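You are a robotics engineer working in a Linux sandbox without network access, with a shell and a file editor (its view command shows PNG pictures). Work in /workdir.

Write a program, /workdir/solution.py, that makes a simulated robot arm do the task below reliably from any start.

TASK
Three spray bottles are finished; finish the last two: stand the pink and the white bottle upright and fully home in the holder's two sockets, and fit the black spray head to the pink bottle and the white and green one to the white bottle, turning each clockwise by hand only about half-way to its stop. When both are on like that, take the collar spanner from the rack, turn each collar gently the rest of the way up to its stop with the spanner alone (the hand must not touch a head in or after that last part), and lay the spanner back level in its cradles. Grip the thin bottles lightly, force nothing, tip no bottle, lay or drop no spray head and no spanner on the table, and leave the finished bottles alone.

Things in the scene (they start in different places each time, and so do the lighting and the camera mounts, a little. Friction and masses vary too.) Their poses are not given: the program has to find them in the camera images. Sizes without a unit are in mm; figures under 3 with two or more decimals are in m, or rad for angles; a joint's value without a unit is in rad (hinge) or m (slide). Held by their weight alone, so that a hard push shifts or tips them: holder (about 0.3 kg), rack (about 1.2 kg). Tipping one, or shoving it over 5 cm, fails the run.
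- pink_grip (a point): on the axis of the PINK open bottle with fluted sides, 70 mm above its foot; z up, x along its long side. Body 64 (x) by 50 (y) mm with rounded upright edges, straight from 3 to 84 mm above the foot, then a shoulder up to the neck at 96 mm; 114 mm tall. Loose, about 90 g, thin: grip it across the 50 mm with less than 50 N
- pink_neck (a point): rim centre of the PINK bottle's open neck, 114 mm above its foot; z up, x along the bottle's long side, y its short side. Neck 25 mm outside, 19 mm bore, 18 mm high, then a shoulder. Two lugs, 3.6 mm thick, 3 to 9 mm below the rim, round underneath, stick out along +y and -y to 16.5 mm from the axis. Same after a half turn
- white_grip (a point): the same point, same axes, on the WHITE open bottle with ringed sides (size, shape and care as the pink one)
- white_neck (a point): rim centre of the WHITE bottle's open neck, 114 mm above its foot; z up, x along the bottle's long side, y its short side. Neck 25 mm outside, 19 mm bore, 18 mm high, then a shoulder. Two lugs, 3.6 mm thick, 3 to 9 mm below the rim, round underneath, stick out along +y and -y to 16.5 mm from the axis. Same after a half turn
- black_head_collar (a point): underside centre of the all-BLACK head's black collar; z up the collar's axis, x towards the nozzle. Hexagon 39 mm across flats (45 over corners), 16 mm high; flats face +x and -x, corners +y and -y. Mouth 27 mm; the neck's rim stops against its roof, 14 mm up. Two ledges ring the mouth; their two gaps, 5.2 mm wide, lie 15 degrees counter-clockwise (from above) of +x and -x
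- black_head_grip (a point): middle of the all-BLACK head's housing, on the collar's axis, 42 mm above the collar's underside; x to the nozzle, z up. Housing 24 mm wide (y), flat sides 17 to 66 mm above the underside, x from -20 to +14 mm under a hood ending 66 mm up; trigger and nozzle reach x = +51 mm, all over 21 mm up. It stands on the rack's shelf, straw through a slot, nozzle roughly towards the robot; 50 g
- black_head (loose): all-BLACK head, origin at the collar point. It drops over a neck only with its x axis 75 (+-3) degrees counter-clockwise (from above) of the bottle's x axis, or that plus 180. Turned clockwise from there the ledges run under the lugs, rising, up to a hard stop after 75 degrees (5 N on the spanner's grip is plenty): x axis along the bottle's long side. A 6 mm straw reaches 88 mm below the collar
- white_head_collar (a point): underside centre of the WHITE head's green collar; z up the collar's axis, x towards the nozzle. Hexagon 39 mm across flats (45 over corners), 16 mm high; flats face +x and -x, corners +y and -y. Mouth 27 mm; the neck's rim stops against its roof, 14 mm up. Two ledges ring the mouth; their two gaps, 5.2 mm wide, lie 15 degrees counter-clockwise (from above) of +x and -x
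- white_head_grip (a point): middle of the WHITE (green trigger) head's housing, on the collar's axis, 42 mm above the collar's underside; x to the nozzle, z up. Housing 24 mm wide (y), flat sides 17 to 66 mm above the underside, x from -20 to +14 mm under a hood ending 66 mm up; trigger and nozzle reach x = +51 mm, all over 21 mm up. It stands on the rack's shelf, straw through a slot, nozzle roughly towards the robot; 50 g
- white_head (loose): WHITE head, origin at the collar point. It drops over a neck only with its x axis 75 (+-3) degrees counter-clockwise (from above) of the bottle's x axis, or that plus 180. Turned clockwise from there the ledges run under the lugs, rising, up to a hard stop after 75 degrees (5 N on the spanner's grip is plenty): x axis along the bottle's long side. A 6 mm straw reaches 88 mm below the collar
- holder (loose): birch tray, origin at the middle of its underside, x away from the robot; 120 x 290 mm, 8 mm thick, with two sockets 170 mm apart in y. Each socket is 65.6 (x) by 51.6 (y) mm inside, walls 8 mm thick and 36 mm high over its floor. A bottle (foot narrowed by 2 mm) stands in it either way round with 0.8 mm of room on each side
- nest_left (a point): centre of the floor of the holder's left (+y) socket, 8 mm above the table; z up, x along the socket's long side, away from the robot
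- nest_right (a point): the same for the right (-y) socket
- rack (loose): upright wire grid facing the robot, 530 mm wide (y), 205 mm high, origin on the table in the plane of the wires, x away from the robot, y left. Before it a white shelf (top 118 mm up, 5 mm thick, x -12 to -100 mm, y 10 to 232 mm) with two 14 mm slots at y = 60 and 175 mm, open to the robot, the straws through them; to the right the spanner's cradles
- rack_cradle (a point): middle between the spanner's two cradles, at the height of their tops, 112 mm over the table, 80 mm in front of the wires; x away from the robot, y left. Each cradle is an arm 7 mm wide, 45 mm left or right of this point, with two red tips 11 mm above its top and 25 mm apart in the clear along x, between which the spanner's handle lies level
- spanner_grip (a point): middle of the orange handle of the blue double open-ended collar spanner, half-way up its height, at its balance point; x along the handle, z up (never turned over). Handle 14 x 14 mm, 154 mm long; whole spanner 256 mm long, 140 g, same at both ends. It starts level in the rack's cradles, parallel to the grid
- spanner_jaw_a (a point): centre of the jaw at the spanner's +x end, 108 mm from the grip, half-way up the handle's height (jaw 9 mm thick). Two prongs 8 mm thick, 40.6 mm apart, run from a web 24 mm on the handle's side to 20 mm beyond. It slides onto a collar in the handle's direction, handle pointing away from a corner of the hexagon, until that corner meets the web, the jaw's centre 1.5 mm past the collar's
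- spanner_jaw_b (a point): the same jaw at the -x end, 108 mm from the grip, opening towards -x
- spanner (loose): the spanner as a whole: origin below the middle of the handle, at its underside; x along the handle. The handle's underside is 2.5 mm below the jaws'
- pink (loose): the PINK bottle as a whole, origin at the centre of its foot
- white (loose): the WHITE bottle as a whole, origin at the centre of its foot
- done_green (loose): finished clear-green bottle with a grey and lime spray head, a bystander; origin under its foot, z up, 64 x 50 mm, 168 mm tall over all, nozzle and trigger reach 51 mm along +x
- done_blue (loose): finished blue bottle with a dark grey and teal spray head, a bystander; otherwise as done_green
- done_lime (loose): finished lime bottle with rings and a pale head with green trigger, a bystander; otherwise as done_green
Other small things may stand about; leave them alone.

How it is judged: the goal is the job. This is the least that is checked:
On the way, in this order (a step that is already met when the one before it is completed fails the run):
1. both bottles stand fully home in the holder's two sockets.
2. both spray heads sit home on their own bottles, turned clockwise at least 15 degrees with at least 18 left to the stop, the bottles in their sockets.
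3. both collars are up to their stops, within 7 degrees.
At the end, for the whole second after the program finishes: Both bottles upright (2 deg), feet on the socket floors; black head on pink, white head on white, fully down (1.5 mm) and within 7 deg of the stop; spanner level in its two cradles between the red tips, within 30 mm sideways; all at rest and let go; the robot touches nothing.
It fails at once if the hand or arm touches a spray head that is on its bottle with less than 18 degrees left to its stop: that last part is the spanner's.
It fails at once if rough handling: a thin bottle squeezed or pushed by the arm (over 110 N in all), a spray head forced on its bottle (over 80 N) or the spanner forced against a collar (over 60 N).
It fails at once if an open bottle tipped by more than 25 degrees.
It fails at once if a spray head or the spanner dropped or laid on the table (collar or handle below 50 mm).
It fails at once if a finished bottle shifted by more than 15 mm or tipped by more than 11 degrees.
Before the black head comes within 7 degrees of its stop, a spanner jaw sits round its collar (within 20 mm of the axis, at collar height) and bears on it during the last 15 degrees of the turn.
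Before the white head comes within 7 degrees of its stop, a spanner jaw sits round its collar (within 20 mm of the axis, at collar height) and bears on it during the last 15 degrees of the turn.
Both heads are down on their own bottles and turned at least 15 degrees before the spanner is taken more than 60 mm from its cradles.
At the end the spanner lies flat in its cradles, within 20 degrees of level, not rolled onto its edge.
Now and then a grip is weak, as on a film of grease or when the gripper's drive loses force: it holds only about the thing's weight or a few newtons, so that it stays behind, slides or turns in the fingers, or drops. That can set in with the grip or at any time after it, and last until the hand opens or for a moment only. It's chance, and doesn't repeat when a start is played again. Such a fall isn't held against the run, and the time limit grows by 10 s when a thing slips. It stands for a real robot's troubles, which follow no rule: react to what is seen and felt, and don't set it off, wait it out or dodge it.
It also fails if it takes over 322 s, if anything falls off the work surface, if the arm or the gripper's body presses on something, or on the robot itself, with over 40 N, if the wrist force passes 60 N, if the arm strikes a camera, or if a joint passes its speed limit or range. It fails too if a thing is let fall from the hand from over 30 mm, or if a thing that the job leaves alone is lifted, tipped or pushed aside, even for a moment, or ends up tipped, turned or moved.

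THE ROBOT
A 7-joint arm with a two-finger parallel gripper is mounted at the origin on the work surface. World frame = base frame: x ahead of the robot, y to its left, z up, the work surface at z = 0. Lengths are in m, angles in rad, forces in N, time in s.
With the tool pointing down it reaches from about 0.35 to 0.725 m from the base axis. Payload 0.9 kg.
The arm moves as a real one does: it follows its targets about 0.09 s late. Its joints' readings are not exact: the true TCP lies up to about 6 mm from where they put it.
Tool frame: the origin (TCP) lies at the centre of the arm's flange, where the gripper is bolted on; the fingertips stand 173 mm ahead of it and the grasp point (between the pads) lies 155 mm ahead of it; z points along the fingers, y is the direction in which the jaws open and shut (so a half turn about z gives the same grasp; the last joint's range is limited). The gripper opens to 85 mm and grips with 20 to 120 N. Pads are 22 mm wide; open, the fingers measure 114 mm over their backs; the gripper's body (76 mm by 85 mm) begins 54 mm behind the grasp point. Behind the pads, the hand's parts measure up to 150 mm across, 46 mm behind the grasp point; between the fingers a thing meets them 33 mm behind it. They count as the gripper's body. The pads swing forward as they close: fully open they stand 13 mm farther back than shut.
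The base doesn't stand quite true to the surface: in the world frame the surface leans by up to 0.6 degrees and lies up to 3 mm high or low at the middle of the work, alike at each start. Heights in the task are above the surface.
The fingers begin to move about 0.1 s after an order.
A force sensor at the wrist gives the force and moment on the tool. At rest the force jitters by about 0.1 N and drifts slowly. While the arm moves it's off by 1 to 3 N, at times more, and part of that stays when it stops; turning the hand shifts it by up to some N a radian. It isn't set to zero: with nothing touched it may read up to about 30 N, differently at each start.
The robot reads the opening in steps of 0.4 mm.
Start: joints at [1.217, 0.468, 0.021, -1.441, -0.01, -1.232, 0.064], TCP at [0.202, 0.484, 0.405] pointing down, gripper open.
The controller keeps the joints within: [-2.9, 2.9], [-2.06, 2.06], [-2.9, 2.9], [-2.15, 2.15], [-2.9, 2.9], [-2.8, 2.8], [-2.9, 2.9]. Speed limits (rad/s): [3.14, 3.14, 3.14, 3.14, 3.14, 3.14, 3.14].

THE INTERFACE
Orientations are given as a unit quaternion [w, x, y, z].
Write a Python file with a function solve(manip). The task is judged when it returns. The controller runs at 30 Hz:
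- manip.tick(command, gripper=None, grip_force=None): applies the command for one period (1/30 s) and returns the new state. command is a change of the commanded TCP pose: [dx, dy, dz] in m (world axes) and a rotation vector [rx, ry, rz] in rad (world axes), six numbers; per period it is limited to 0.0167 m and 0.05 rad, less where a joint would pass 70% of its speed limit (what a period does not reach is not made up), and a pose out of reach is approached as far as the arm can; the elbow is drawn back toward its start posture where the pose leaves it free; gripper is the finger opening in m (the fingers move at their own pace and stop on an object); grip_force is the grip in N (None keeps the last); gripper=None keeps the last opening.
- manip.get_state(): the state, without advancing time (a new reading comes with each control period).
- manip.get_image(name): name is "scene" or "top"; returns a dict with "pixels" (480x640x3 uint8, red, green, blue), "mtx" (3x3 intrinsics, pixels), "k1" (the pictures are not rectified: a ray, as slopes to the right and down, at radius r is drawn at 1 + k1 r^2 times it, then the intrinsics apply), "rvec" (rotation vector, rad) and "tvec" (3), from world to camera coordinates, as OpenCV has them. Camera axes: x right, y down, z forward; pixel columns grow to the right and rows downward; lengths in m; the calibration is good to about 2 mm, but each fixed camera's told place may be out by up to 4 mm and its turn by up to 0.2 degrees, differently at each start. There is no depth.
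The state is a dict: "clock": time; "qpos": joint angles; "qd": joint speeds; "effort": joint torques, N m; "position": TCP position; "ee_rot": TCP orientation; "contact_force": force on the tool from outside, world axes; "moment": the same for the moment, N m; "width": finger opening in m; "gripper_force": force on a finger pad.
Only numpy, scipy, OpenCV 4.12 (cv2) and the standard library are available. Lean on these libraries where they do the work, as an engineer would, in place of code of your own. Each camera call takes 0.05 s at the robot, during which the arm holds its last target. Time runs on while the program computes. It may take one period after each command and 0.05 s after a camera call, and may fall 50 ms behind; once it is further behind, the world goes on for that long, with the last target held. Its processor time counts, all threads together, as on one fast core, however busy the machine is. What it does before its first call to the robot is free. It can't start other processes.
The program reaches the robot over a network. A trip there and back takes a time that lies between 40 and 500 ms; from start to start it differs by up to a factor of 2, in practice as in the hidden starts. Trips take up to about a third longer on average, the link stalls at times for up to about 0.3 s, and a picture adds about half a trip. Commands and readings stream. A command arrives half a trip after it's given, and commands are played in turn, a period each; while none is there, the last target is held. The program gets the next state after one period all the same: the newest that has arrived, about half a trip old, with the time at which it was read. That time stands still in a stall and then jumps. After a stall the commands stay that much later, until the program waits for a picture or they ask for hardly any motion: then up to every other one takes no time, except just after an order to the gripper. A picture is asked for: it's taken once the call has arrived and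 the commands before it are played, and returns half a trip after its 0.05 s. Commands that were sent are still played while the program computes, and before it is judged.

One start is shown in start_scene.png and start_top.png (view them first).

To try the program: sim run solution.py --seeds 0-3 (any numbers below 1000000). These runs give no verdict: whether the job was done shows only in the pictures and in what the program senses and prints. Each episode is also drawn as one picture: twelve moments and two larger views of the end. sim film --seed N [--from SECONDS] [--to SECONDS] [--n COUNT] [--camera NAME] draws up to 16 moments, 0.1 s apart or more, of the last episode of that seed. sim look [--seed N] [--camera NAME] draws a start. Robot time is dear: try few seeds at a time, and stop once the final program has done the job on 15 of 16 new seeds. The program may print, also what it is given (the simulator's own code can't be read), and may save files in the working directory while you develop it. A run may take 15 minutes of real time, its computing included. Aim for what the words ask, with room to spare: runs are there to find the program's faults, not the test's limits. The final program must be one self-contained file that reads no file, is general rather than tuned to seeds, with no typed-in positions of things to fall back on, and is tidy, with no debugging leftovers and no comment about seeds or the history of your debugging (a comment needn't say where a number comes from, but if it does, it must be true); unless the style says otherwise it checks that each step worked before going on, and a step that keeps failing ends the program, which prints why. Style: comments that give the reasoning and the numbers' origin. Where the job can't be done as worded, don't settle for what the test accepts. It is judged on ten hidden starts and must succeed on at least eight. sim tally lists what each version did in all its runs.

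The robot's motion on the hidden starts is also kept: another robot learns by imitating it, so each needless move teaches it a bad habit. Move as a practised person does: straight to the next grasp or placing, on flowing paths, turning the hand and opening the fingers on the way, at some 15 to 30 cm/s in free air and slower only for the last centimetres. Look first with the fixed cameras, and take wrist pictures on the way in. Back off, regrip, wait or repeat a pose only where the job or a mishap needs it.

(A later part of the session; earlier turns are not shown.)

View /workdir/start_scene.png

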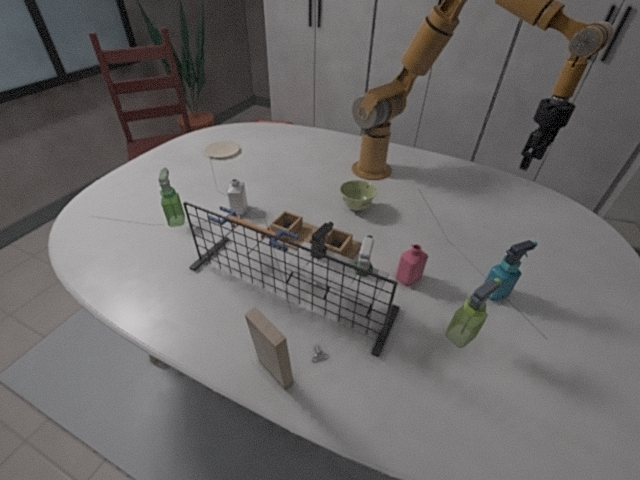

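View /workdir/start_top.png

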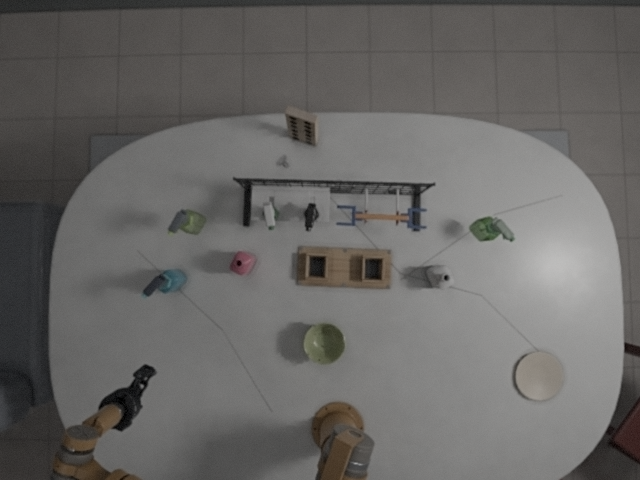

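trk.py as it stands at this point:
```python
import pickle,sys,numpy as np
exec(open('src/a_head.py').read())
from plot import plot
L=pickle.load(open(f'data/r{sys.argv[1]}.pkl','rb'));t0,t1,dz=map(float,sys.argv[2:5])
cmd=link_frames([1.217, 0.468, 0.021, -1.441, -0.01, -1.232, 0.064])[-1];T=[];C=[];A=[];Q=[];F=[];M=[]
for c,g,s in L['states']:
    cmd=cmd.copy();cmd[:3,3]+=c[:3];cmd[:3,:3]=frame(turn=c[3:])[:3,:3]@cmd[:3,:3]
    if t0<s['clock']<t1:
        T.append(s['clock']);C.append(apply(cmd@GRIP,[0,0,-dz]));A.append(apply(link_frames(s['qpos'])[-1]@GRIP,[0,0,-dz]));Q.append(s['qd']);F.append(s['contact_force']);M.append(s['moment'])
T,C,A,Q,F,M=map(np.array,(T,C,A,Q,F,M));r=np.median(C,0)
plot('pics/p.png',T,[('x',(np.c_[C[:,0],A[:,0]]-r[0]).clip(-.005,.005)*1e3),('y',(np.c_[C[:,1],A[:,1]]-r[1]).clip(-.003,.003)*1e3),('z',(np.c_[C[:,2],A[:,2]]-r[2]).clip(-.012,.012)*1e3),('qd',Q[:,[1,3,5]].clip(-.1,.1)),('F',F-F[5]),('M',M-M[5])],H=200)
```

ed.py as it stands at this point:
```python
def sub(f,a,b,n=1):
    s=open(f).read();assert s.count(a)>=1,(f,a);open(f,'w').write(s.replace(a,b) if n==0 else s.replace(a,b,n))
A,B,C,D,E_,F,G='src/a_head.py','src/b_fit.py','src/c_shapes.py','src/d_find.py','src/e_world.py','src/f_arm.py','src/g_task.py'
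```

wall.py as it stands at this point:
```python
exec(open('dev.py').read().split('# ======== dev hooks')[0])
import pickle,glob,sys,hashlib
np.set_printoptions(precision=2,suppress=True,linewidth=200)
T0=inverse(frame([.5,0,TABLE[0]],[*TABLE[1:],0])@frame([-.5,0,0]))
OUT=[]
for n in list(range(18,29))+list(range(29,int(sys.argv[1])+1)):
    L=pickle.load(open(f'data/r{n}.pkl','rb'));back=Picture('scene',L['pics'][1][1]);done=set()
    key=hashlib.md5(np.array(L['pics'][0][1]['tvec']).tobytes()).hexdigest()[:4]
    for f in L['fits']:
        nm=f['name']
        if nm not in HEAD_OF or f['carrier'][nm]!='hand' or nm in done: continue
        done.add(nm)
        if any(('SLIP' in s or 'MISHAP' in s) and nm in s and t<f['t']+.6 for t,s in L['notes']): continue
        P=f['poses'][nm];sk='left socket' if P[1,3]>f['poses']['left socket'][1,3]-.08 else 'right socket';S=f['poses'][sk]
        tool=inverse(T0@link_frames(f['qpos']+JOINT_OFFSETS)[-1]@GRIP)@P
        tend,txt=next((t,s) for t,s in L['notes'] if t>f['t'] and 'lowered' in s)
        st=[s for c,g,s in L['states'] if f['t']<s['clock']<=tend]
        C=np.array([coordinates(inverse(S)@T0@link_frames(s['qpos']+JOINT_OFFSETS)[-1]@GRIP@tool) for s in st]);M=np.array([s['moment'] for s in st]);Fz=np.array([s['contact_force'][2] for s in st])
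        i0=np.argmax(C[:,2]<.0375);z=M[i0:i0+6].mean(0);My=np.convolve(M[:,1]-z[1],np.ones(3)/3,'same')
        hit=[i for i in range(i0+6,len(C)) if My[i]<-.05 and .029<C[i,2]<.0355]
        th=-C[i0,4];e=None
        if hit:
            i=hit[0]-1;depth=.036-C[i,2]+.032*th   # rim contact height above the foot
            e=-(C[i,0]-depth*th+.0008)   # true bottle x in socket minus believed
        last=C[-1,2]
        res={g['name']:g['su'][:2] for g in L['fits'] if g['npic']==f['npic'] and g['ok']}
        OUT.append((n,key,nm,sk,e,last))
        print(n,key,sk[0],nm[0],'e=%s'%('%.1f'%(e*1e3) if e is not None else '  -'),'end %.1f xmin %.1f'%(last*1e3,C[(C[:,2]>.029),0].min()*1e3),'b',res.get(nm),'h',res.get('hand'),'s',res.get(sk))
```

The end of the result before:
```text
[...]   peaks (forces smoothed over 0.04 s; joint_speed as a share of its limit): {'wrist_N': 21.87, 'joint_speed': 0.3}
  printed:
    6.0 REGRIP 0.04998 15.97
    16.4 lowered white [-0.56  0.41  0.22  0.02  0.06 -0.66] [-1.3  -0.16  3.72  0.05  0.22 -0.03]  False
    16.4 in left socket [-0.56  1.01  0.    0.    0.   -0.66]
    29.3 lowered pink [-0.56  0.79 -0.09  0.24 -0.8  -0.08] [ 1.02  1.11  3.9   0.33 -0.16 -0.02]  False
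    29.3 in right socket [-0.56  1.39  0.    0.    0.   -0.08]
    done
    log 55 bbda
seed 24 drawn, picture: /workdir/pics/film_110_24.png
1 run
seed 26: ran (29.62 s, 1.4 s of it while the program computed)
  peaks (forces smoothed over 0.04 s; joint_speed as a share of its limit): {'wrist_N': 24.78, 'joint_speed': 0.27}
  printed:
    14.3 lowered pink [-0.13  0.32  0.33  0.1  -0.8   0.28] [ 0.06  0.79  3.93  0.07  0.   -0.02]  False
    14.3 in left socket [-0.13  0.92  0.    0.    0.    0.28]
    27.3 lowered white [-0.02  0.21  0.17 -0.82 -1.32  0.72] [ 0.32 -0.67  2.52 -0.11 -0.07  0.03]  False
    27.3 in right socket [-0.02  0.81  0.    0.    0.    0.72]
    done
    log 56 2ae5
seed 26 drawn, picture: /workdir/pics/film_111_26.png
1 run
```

```bash
cd /workdir && export OMP_NUM_THREADS=1 && python3 trk.py 53 29.5 34 0.066 && cp pics/p.png pics/p1.png && python3 trk.py 53 7.5 13 0.066
```

View /workdir/pics/p.png

View /workdir/pics/p1.png

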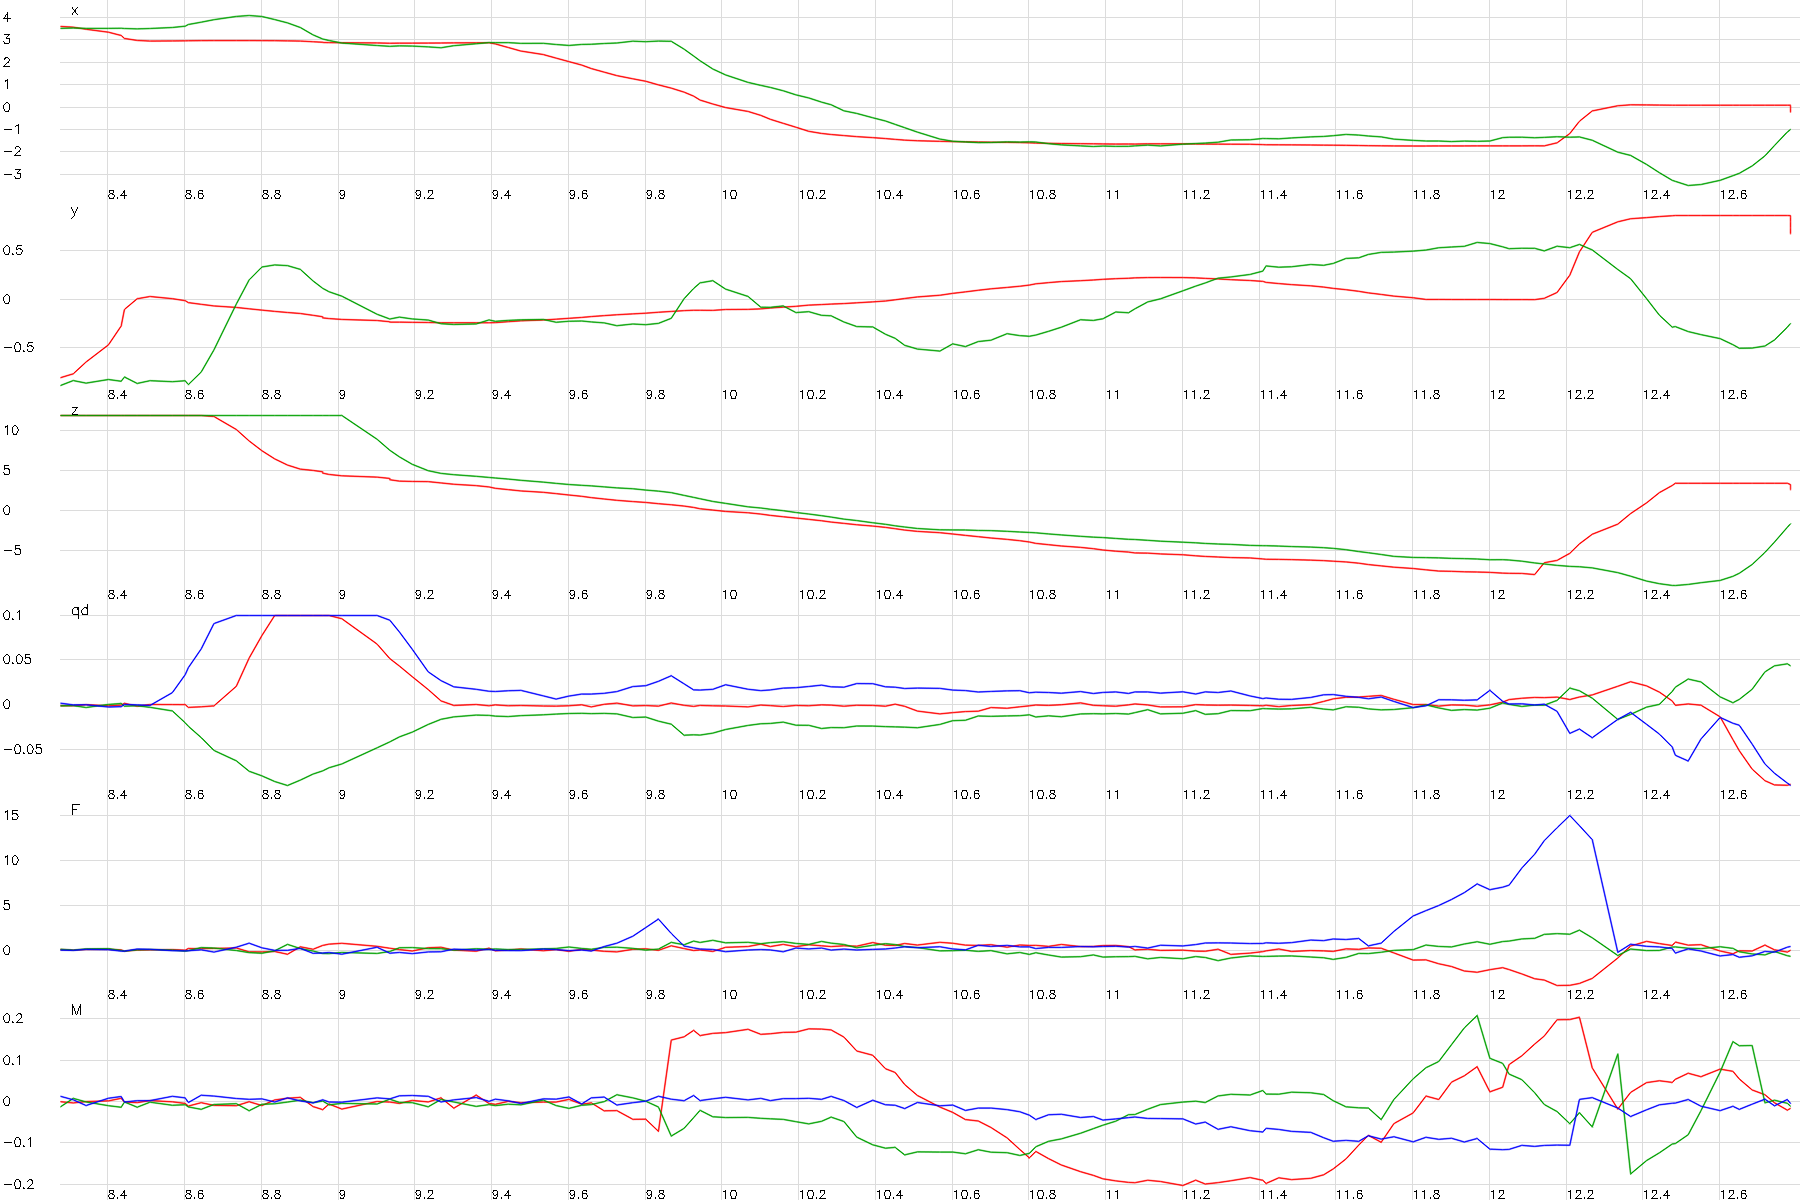

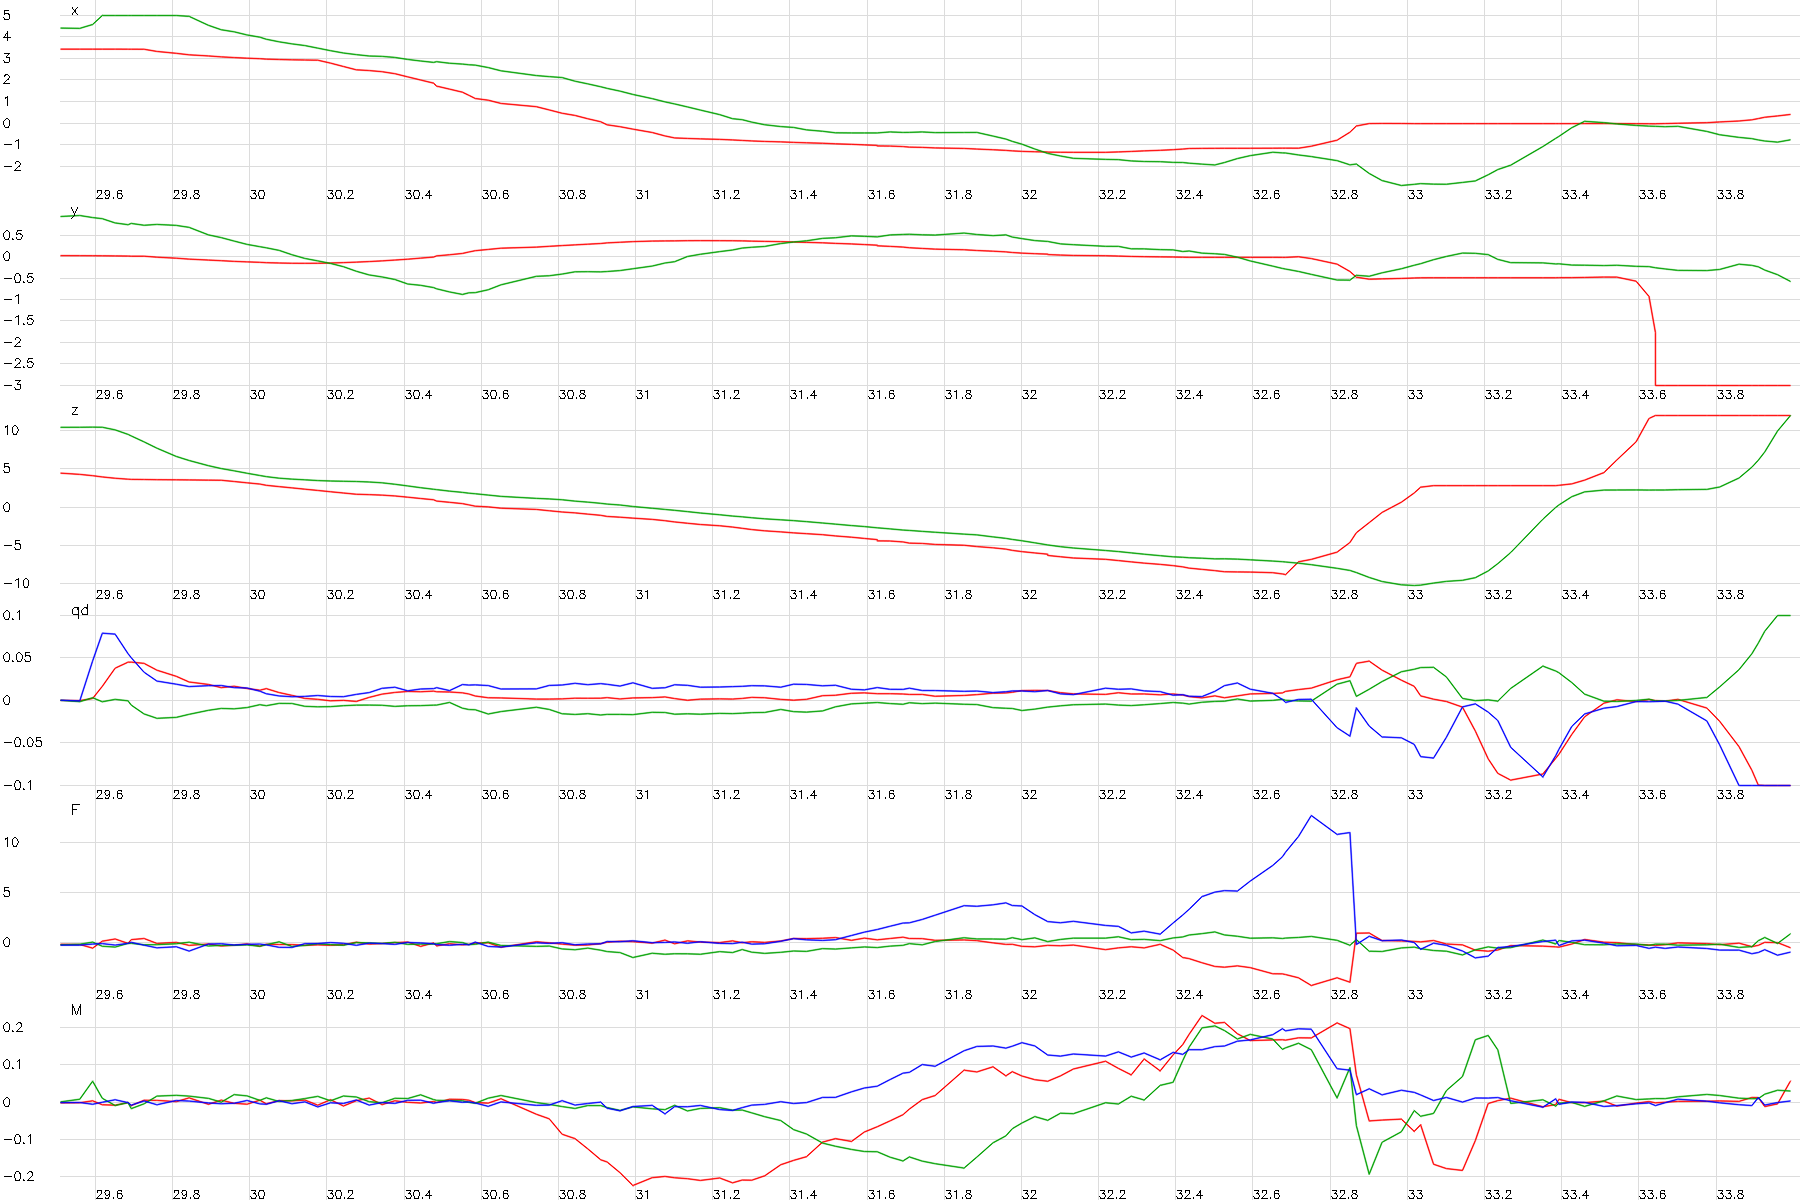

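```bash
cd /workdir && export OMP_NUM_THREADS=1 && cat > prof.py <<'E'
import pickle,sys,numpy as np
exec(open('src/a_head.py').read())
np.set_printoptions(precision=2,suppress=True,linewidth=220)
for n in sys.argv[1:]:
    L=pickle.load(open(f'data/r{n}.pkl','rb'))
    S=[s for c,g,s in L['states']];T=np.array([s['clock'] for s in S])
    for t,s in L['notes']:
        if s.startswith('lowered pink') or (s.startswith('lowered white') and 'head' not in s):
            v=np.array(s[s.index('[')+1:s.index(']')].split(),float)
            i=np.searchsorted(T,t-1e-6)
            P=np.array([apply(link_frames(x['qpos'])[-1]@GRIP,[0,0,-.068]) for x in S[max(i-330,0):i+1]]);SS=S[max(i-330,0):i+1]
            h=(P[:,2]-P[-1,2])*1e3+v[2]
            j=np.where(h>38.0)[0]
            if not len(j): continue
            j=j[-1];W=np.array([np.r_[x['contact_force'],x['moment']] for x in SS]);W-=W[j-2:j+3].mean(0)
            hs=[36,35,34,33,32,31,30,29,28,27,25,22,18,12,6]
            idx=[j+np.argmax(h[j:]<x) for x in hs if (h[j:]<x).any()]
            print(n,s[:14],'y=%.0f'%(P[-1,1]*1e3),'end',v[:3],'t',round(t,1))
            print('   h ',' '.join('%5.0f'%x for x in hs[:len(idx)]))
            print('   x ',' '.join('%5.1f'%((P[k,0]-P[-1,0])*1e3+v[0]) for k in idx))
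            print('   y ',' '.join('%5.1f'%((P[k,1]-P[-1,1])*1e3+v[1]) for k in idx))
            for nm,c,f in(('fx',4,-1/.225),('fy',3,1/.225),('Fz',2,1),('Mz',5,100)): print('   '+nm,' '.join('%5.1f'%(W[k,c]*f) for k in idx))
E
python3 prof.py 53 54 55 56
```

```text
53 lowered pink [ y=91 end [-1.43  0.54 26.49] t 12.1
   h     36    35    34    33    32    31    30    29    28    27
   x    2.9   2.2   1.0   0.5  -0.4  -1.2  -1.8  -1.6  -1.4  -1.4
   y   -0.2   0.1   0.1  -0.1  -0.2  -0.5  -0.2   0.3   0.5   0.6
   fx  -0.1   0.2   0.2   0.2   0.4   0.5   0.3  -0.1   0.1  -0.3
   fy  -0.2   0.8   0.8   0.8   0.6   0.1  -0.7  -0.9  -0.4   0.4
   Fz   1.7   0.4   0.2   0.4   0.2   0.5   0.6   1.0   0.7   7.4
   Mz  -1.2   0.6  -0.5  -0.2  -2.3  -1.1  -4.7  -7.6  -9.1 -12.4
53 lowered pink [ y=91 end [-1.48  0.26  0.19] t 19.3
   h     36    35    34    33    32    31    30    29    28    27    25    22    18    12     6
   x    5.7   5.4   4.3   3.4   2.7   1.9   1.1   1.2   1.6   1.3   0.7  -1.8  -1.2  -1.4  -1.5
   y   -0.9  -0.6  -0.5  -0.7  -0.8  -1.1  -0.9  -0.5  -0.2  -0.0  -0.4  -0.2   0.4   0.3   0.1
   fx  -0.0   0.3   0.2   0.2   0.2   0.6   0.4  -0.0   0.1  -0.9   0.8  -0.5  -0.4  -0.3  -0.2
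   fy  -0.1   0.7   0.7   0.8   0.7   0.2  -0.7  -0.8  -0.5   0.4   0.1  -0.0  -0.0  -0.0  -0.1
   Fz   0.6   0.6   0.0   0.4   0.3   0.6   0.5   0.8   1.5   7.5   0.8   0.2   0.2   0.4  -0.1
   Mz   0.2  -0.7   0.1  -0.2  -0.6  -2.6  -4.0  -6.3 -10.5  -9.8  -4.5  -1.8  -1.7  -1.6  -2.2
53 lowered white  y=-78 end [ 2.89 -0.13 35.07] t 28.4
   h     36
   x    2.8
   y   -0.0
   fx   0.0
   fy   0.1
   Fz   0.4
   Mz  -0.2
53 lowered white  y=-79 end [-2.03 -0.4  26.52] t 32.7
   h     36    35    34    33    32    31    30    29    28    27
   x    2.2   1.6   0.8  -0.2  -0.9  -1.0  -1.2  -2.0  -2.3  -2.1
   y   -0.9  -0.5  -0.3   0.1   0.3   0.5   0.4   0.3   0.1  -0.2
   fx   0.0   0.1   0.1   0.1   0.4   0.7   0.5   0.3  -0.0  -0.8
   fy   0.0  -0.1  -1.0  -0.9  -0.6  -0.2   0.4   0.3   0.3   0.7
   Fz  -0.1   0.2   0.4   0.1   0.5   1.8   3.9   2.3   1.1   6.3
   Mz   0.6  -0.6  -0.9  -1.7   0.1   6.3  15.4  12.9  12.4  17.0
53 lowered white  y=-81 end [ 3.19  0.13 35.94] t 38.8
   h     36
   x    3.2
   y    0.1
   fx   0.1
   fy   1.3
   Fz   9.5
   Mz   0.6
53 lowered white  y=-80 end [-2.33 -0.17 26.1 ] t 43.5
   h     36    35    34    33    32    31    30    29    28    27
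   x    2.3   1.6   0.4  -0.2  -1.1  -1.5  -1.4  -1.8  -2.1  -2.3
   y   -0.5  -0.0   0.0   0.1   0.3   0.3   0.3  -0.1   0.0   0.1
   fx   0.5   0.6   0.6   0.6   0.8   0.7   0.5   0.2   0.1  -0.4
   fy  -0.1  -0.1  -0.1   0.0   0.4   0.8   0.9   0.2   0.0   0.0
   Fz  -0.1   0.3   0.5   0.5   0.5   1.3   3.2   2.7   1.9   3.3
   Mz   0.6   1.3   1.1   0.9   3.3   5.9  14.6  15.0  13.4  11.7
53 lowered white  y=-81 end [-0.99 -0.54 30.01] t 50.8
   h     36    35    34    33    32    31
   x    3.0   2.3   1.3   0.0  -1.0  -1.4
   y   -0.0   0.1   0.2  -0.5  -0.5  -0.4
   fx   0.0   0.1   0.0  -0.0   0.4   0.2
   fy   0.0  -1.0  -0.4  -0.1   1.2   0.9
   Fz   1.2   0.6  -0.0   0.2   0.8   0.7
   Mz   0.1  -1.6  -0.8   0.0   4.3   4.2
53 lowered white  y=-81 end [-1.58 -0.03  0.23] t 58.5
   h     36    35    34    33    32    31    30    29    28    27    25    22    18    12     6
   x    2.6   1.5   0.7  -0.2  -0.7  -1.6  -1.7  -1.9  -2.1  -2.1  -3.2  -1.9  -1.0  -1.3  -1.7
   y   -0.4   0.0   0.2   0.4   0.4   0.1   0.2   0.3   0.4   0.4   0.4   0.2   0.0   0.2   0.1
   fx  -0.0   0.0  -0.0  -0.0   0.6   0.7   0.6   0.7   0.6   0.6   0.6  -1.1  -0.9  -0.4  -0.2
   fy   0.0   0.0   0.0  -0.0  -0.1   0.5   0.4   0.4   0.4   0.5  -0.3   0.1   0.1  -0.0   0.1
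   Fz   0.0  -0.1  -0.0   0.3   0.1   0.3   0.3   0.6   0.4   0.3   1.1   1.9   2.1   1.0   0.2
   Mz   0.0  -0.6  -0.1  -0.1   2.2   4.9   3.6   4.1   4.5   5.0   5.4  12.3  14.2   9.5   2.1
54 lowered white  y=110 end [-0.21  0.99  0.39] t 15.3
   h     36    35    34    33    32    31    30    29    28    27    25    22    18    12     6
   x    2.6   2.4   1.0   0.5  -1.0  -1.3  -2.2  -2.4  -2.2  -2.1  -2.5  -2.5  -1.9  -1.7  -0.7
   y   -0.1  -0.2  -0.5  -0.2   0.3   0.5   0.6   0.5   0.4   0.2  -0.2  -0.6  -0.4  -0.7  -0.4
   fx  -0.1   0.0   0.6   0.8   1.4   1.8   1.4   0.7   0.7   0.5   1.3  -0.3  -0.3  -0.2   0.1
   fy   0.4  -0.7  -0.5  -0.5  -0.5  -0.6  -0.0   0.1   0.1   0.5   0.4   0.0   0.2   0.1   0.1
   Fz   2.6   0.1   0.1   0.5   1.8   4.8   3.4   2.2   1.1   1.4   2.4   0.6  -0.1   0.2   0.6
   Mz   1.1  -0.2   1.3   2.5   7.4  15.2  14.5  12.7  11.9  11.7  13.9   2.5   4.7   6.0   7.7
54 lowered pink [ y=-59 end [0.15 0.23 0.63] t 27.9
   h     36    35    34    33    32    31    30    29    28    27    25    22    18    12     6
   x    2.5   1.7   0.9  -0.1  -1.0  -1.5  -1.8  -2.0  -2.1  -2.1  -3.2  -3.1  -2.6  -2.5  -1.7
   y    0.4   0.5   0.3   0.2   0.2   0.3   0.3   0.3   0.4   0.3   0.4   0.5   0.6   0.6   0.4
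   fx  -0.1   0.0   0.0   0.3   0.7   0.8   0.8   0.8   0.8   0.8   1.1  -0.2  -0.2  -0.2  -0.1
   fy  -0.1  -0.0  -0.0   0.0  -0.1  -0.0  -0.1  -0.1  -0.1  -0.2  -0.1  -0.1  -0.1   0.1   0.1
   Fz   0.3   0.4   0.5   0.5   0.5   0.4   0.7   0.6   0.6   0.7   1.4   1.4   0.7  -0.2   0.7
   Mz  -0.4  -0.7  -0.3  -2.4  -1.9  -1.6  -2.8  -0.8  -1.9  -2.8  -6.8  -4.6  -1.6   4.0   4.6
55 lowered white  y=76 end [-0.56  0.41  0.22] t 16.4
   h     36    35    34    33    32    31    30    29    28    27    25    22    18    12     6
   x    2.6   2.0   1.2   0.0  -0.8  -1.5  -1.6  -1.6  -1.8  -2.0  -3.2  -3.4  -2.7  -2.5  -1.3
   y    0.2   0.2   0.2   0.2   0.2   0.2   0.2   0.2   0.2   0.2   0.1  -0.5  -0.3  -0.5  -0.4
   fx   0.0   0.0   0.0   0.0   0.0   0.1   0.2   0.5   0.6   0.6   0.5  -0.3  -0.2  -0.1   0.3
   fy   0.0   0.0   0.0   0.0   0.0  -0.0  -0.0  -0.0   0.0   0.0  -0.0  -0.0   0.1  -0.0   0.0
   Fz   0.5   0.3   0.3   0.3   0.4   0.2   0.4   0.4   0.5   0.3   0.5   0.4   0.5   0.1   1.2
   Mz   0.1  -0.2  -0.6  -0.5   0.5   0.6   0.1   0.7   0.2   1.0   0.8   1.9   1.9   1.8   1.1
55 lowered pink [ y=-92 end [-0.56  0.79 -0.09] t 29.3
   h     36    35    34    33    32    31    30    29    28    27    25    22    18    12     6
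   x    2.7   2.2   1.1   0.1  -0.9  -1.4  -1.6  -1.8  -2.0  -2.1  -3.1  -2.8  -1.5  -1.9  -1.1
   y    0.3   0.0   0.1   0.3   0.5   0.6   0.4   0.5   0.4   0.3   0.1   0.2  -0.4  -1.2  -0.9
   fx   0.0   0.1   0.1   0.1   0.4   0.5   0.4   0.4   0.3  -0.0   0.4  -0.8  -0.3  -0.2  -0.0
   fy   0.0  -0.8  -0.8  -0.7  -0.3  -0.0   0.1   0.4   0.6   0.7  -0.0   0.1   0.2   0.1   0.0
   Fz   0.3   0.2  -0.0   0.3   0.3   0.2   0.3   0.6   0.4   0.3   0.2   0.6   0.7   1.0   0.3
   Mz   0.0  -1.6   0.0  -1.1   0.5   0.4   1.0   3.6   4.3   7.0   2.7   7.0   8.3   1.5   1.6
56 lowered pink [ y=66 end [-0.13  0.32  0.33] t 14.3
   h     36    35    34    33    32    31    30    29    28    27    25    22    18    12     6
   x    2.6   2.0   1.2   0.4  -0.3  -1.5  -1.7  -1.7  -1.5  -1.7  -2.7  -2.7  -2.0  -1.8  -1.0
   y    0.4   0.3   0.2   0.1   0.1   0.0   0.0   0.3   0.3   0.2  -0.1  -0.0   0.2   0.1   0.2
   fx   0.0   0.0  -0.0   0.2   0.5   0.5   0.6   0.4   0.4   0.6   0.7  -0.3  -0.2  -0.1   0.1
   fy  -0.0   0.0   0.0   0.0  -0.0   0.0   0.0  -0.0   0.0   0.0   0.3  -0.0   0.0   0.1   0.1
   Fz   0.2  -0.0   0.2   0.0   0.1   0.2   0.0   0.2  -0.1  -0.1   0.4   0.5  -0.2   0.2  -0.4
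   Mz  -0.4   0.9  -0.3  -0.5   2.0   0.8   2.3   0.9   1.4   0.7   5.6   2.1   0.9   1.2   1.4
56 lowered white  y=-103 end [-0.02  0.21  0.17] t 27.3
   h     36    35    34    33    32    31    30    29    28    27    25    22    18    12     6
   x    2.4   2.1   1.1   0.1  -0.6  -1.3  -1.6  -1.7  -1.7  -2.0  -2.7  -3.1  -1.9  -2.2  -1.6
   y    0.4   0.3   0.3   0.3   0.2   0.3   0.2   0.2   0.1   0.2   0.4   0.8   0.8   0.1  -1.0
   fx   0.1   0.1   0.0   0.3   0.7   0.8   0.7   0.7   1.0   0.9   1.3  -0.2  -0.0  -0.1   0.3
   fy   0.0  -0.0   0.0   0.1   0.1   0.0   0.0  -0.2  -0.3  -0.2  -0.1  -0.0  -0.0   0.5   0.7
   Fz   0.7   0.2   0.4   0.3   0.6   1.0   0.8   0.7   1.5   2.3   1.9   0.7   0.0   0.2   1.4
   Mz   0.7   0.5   0.3  -0.9  -1.1  -1.4  -1.6  -2.1 -10.2 -11.6 -11.3  -4.8  -1.1  -1.6  -1.5
```

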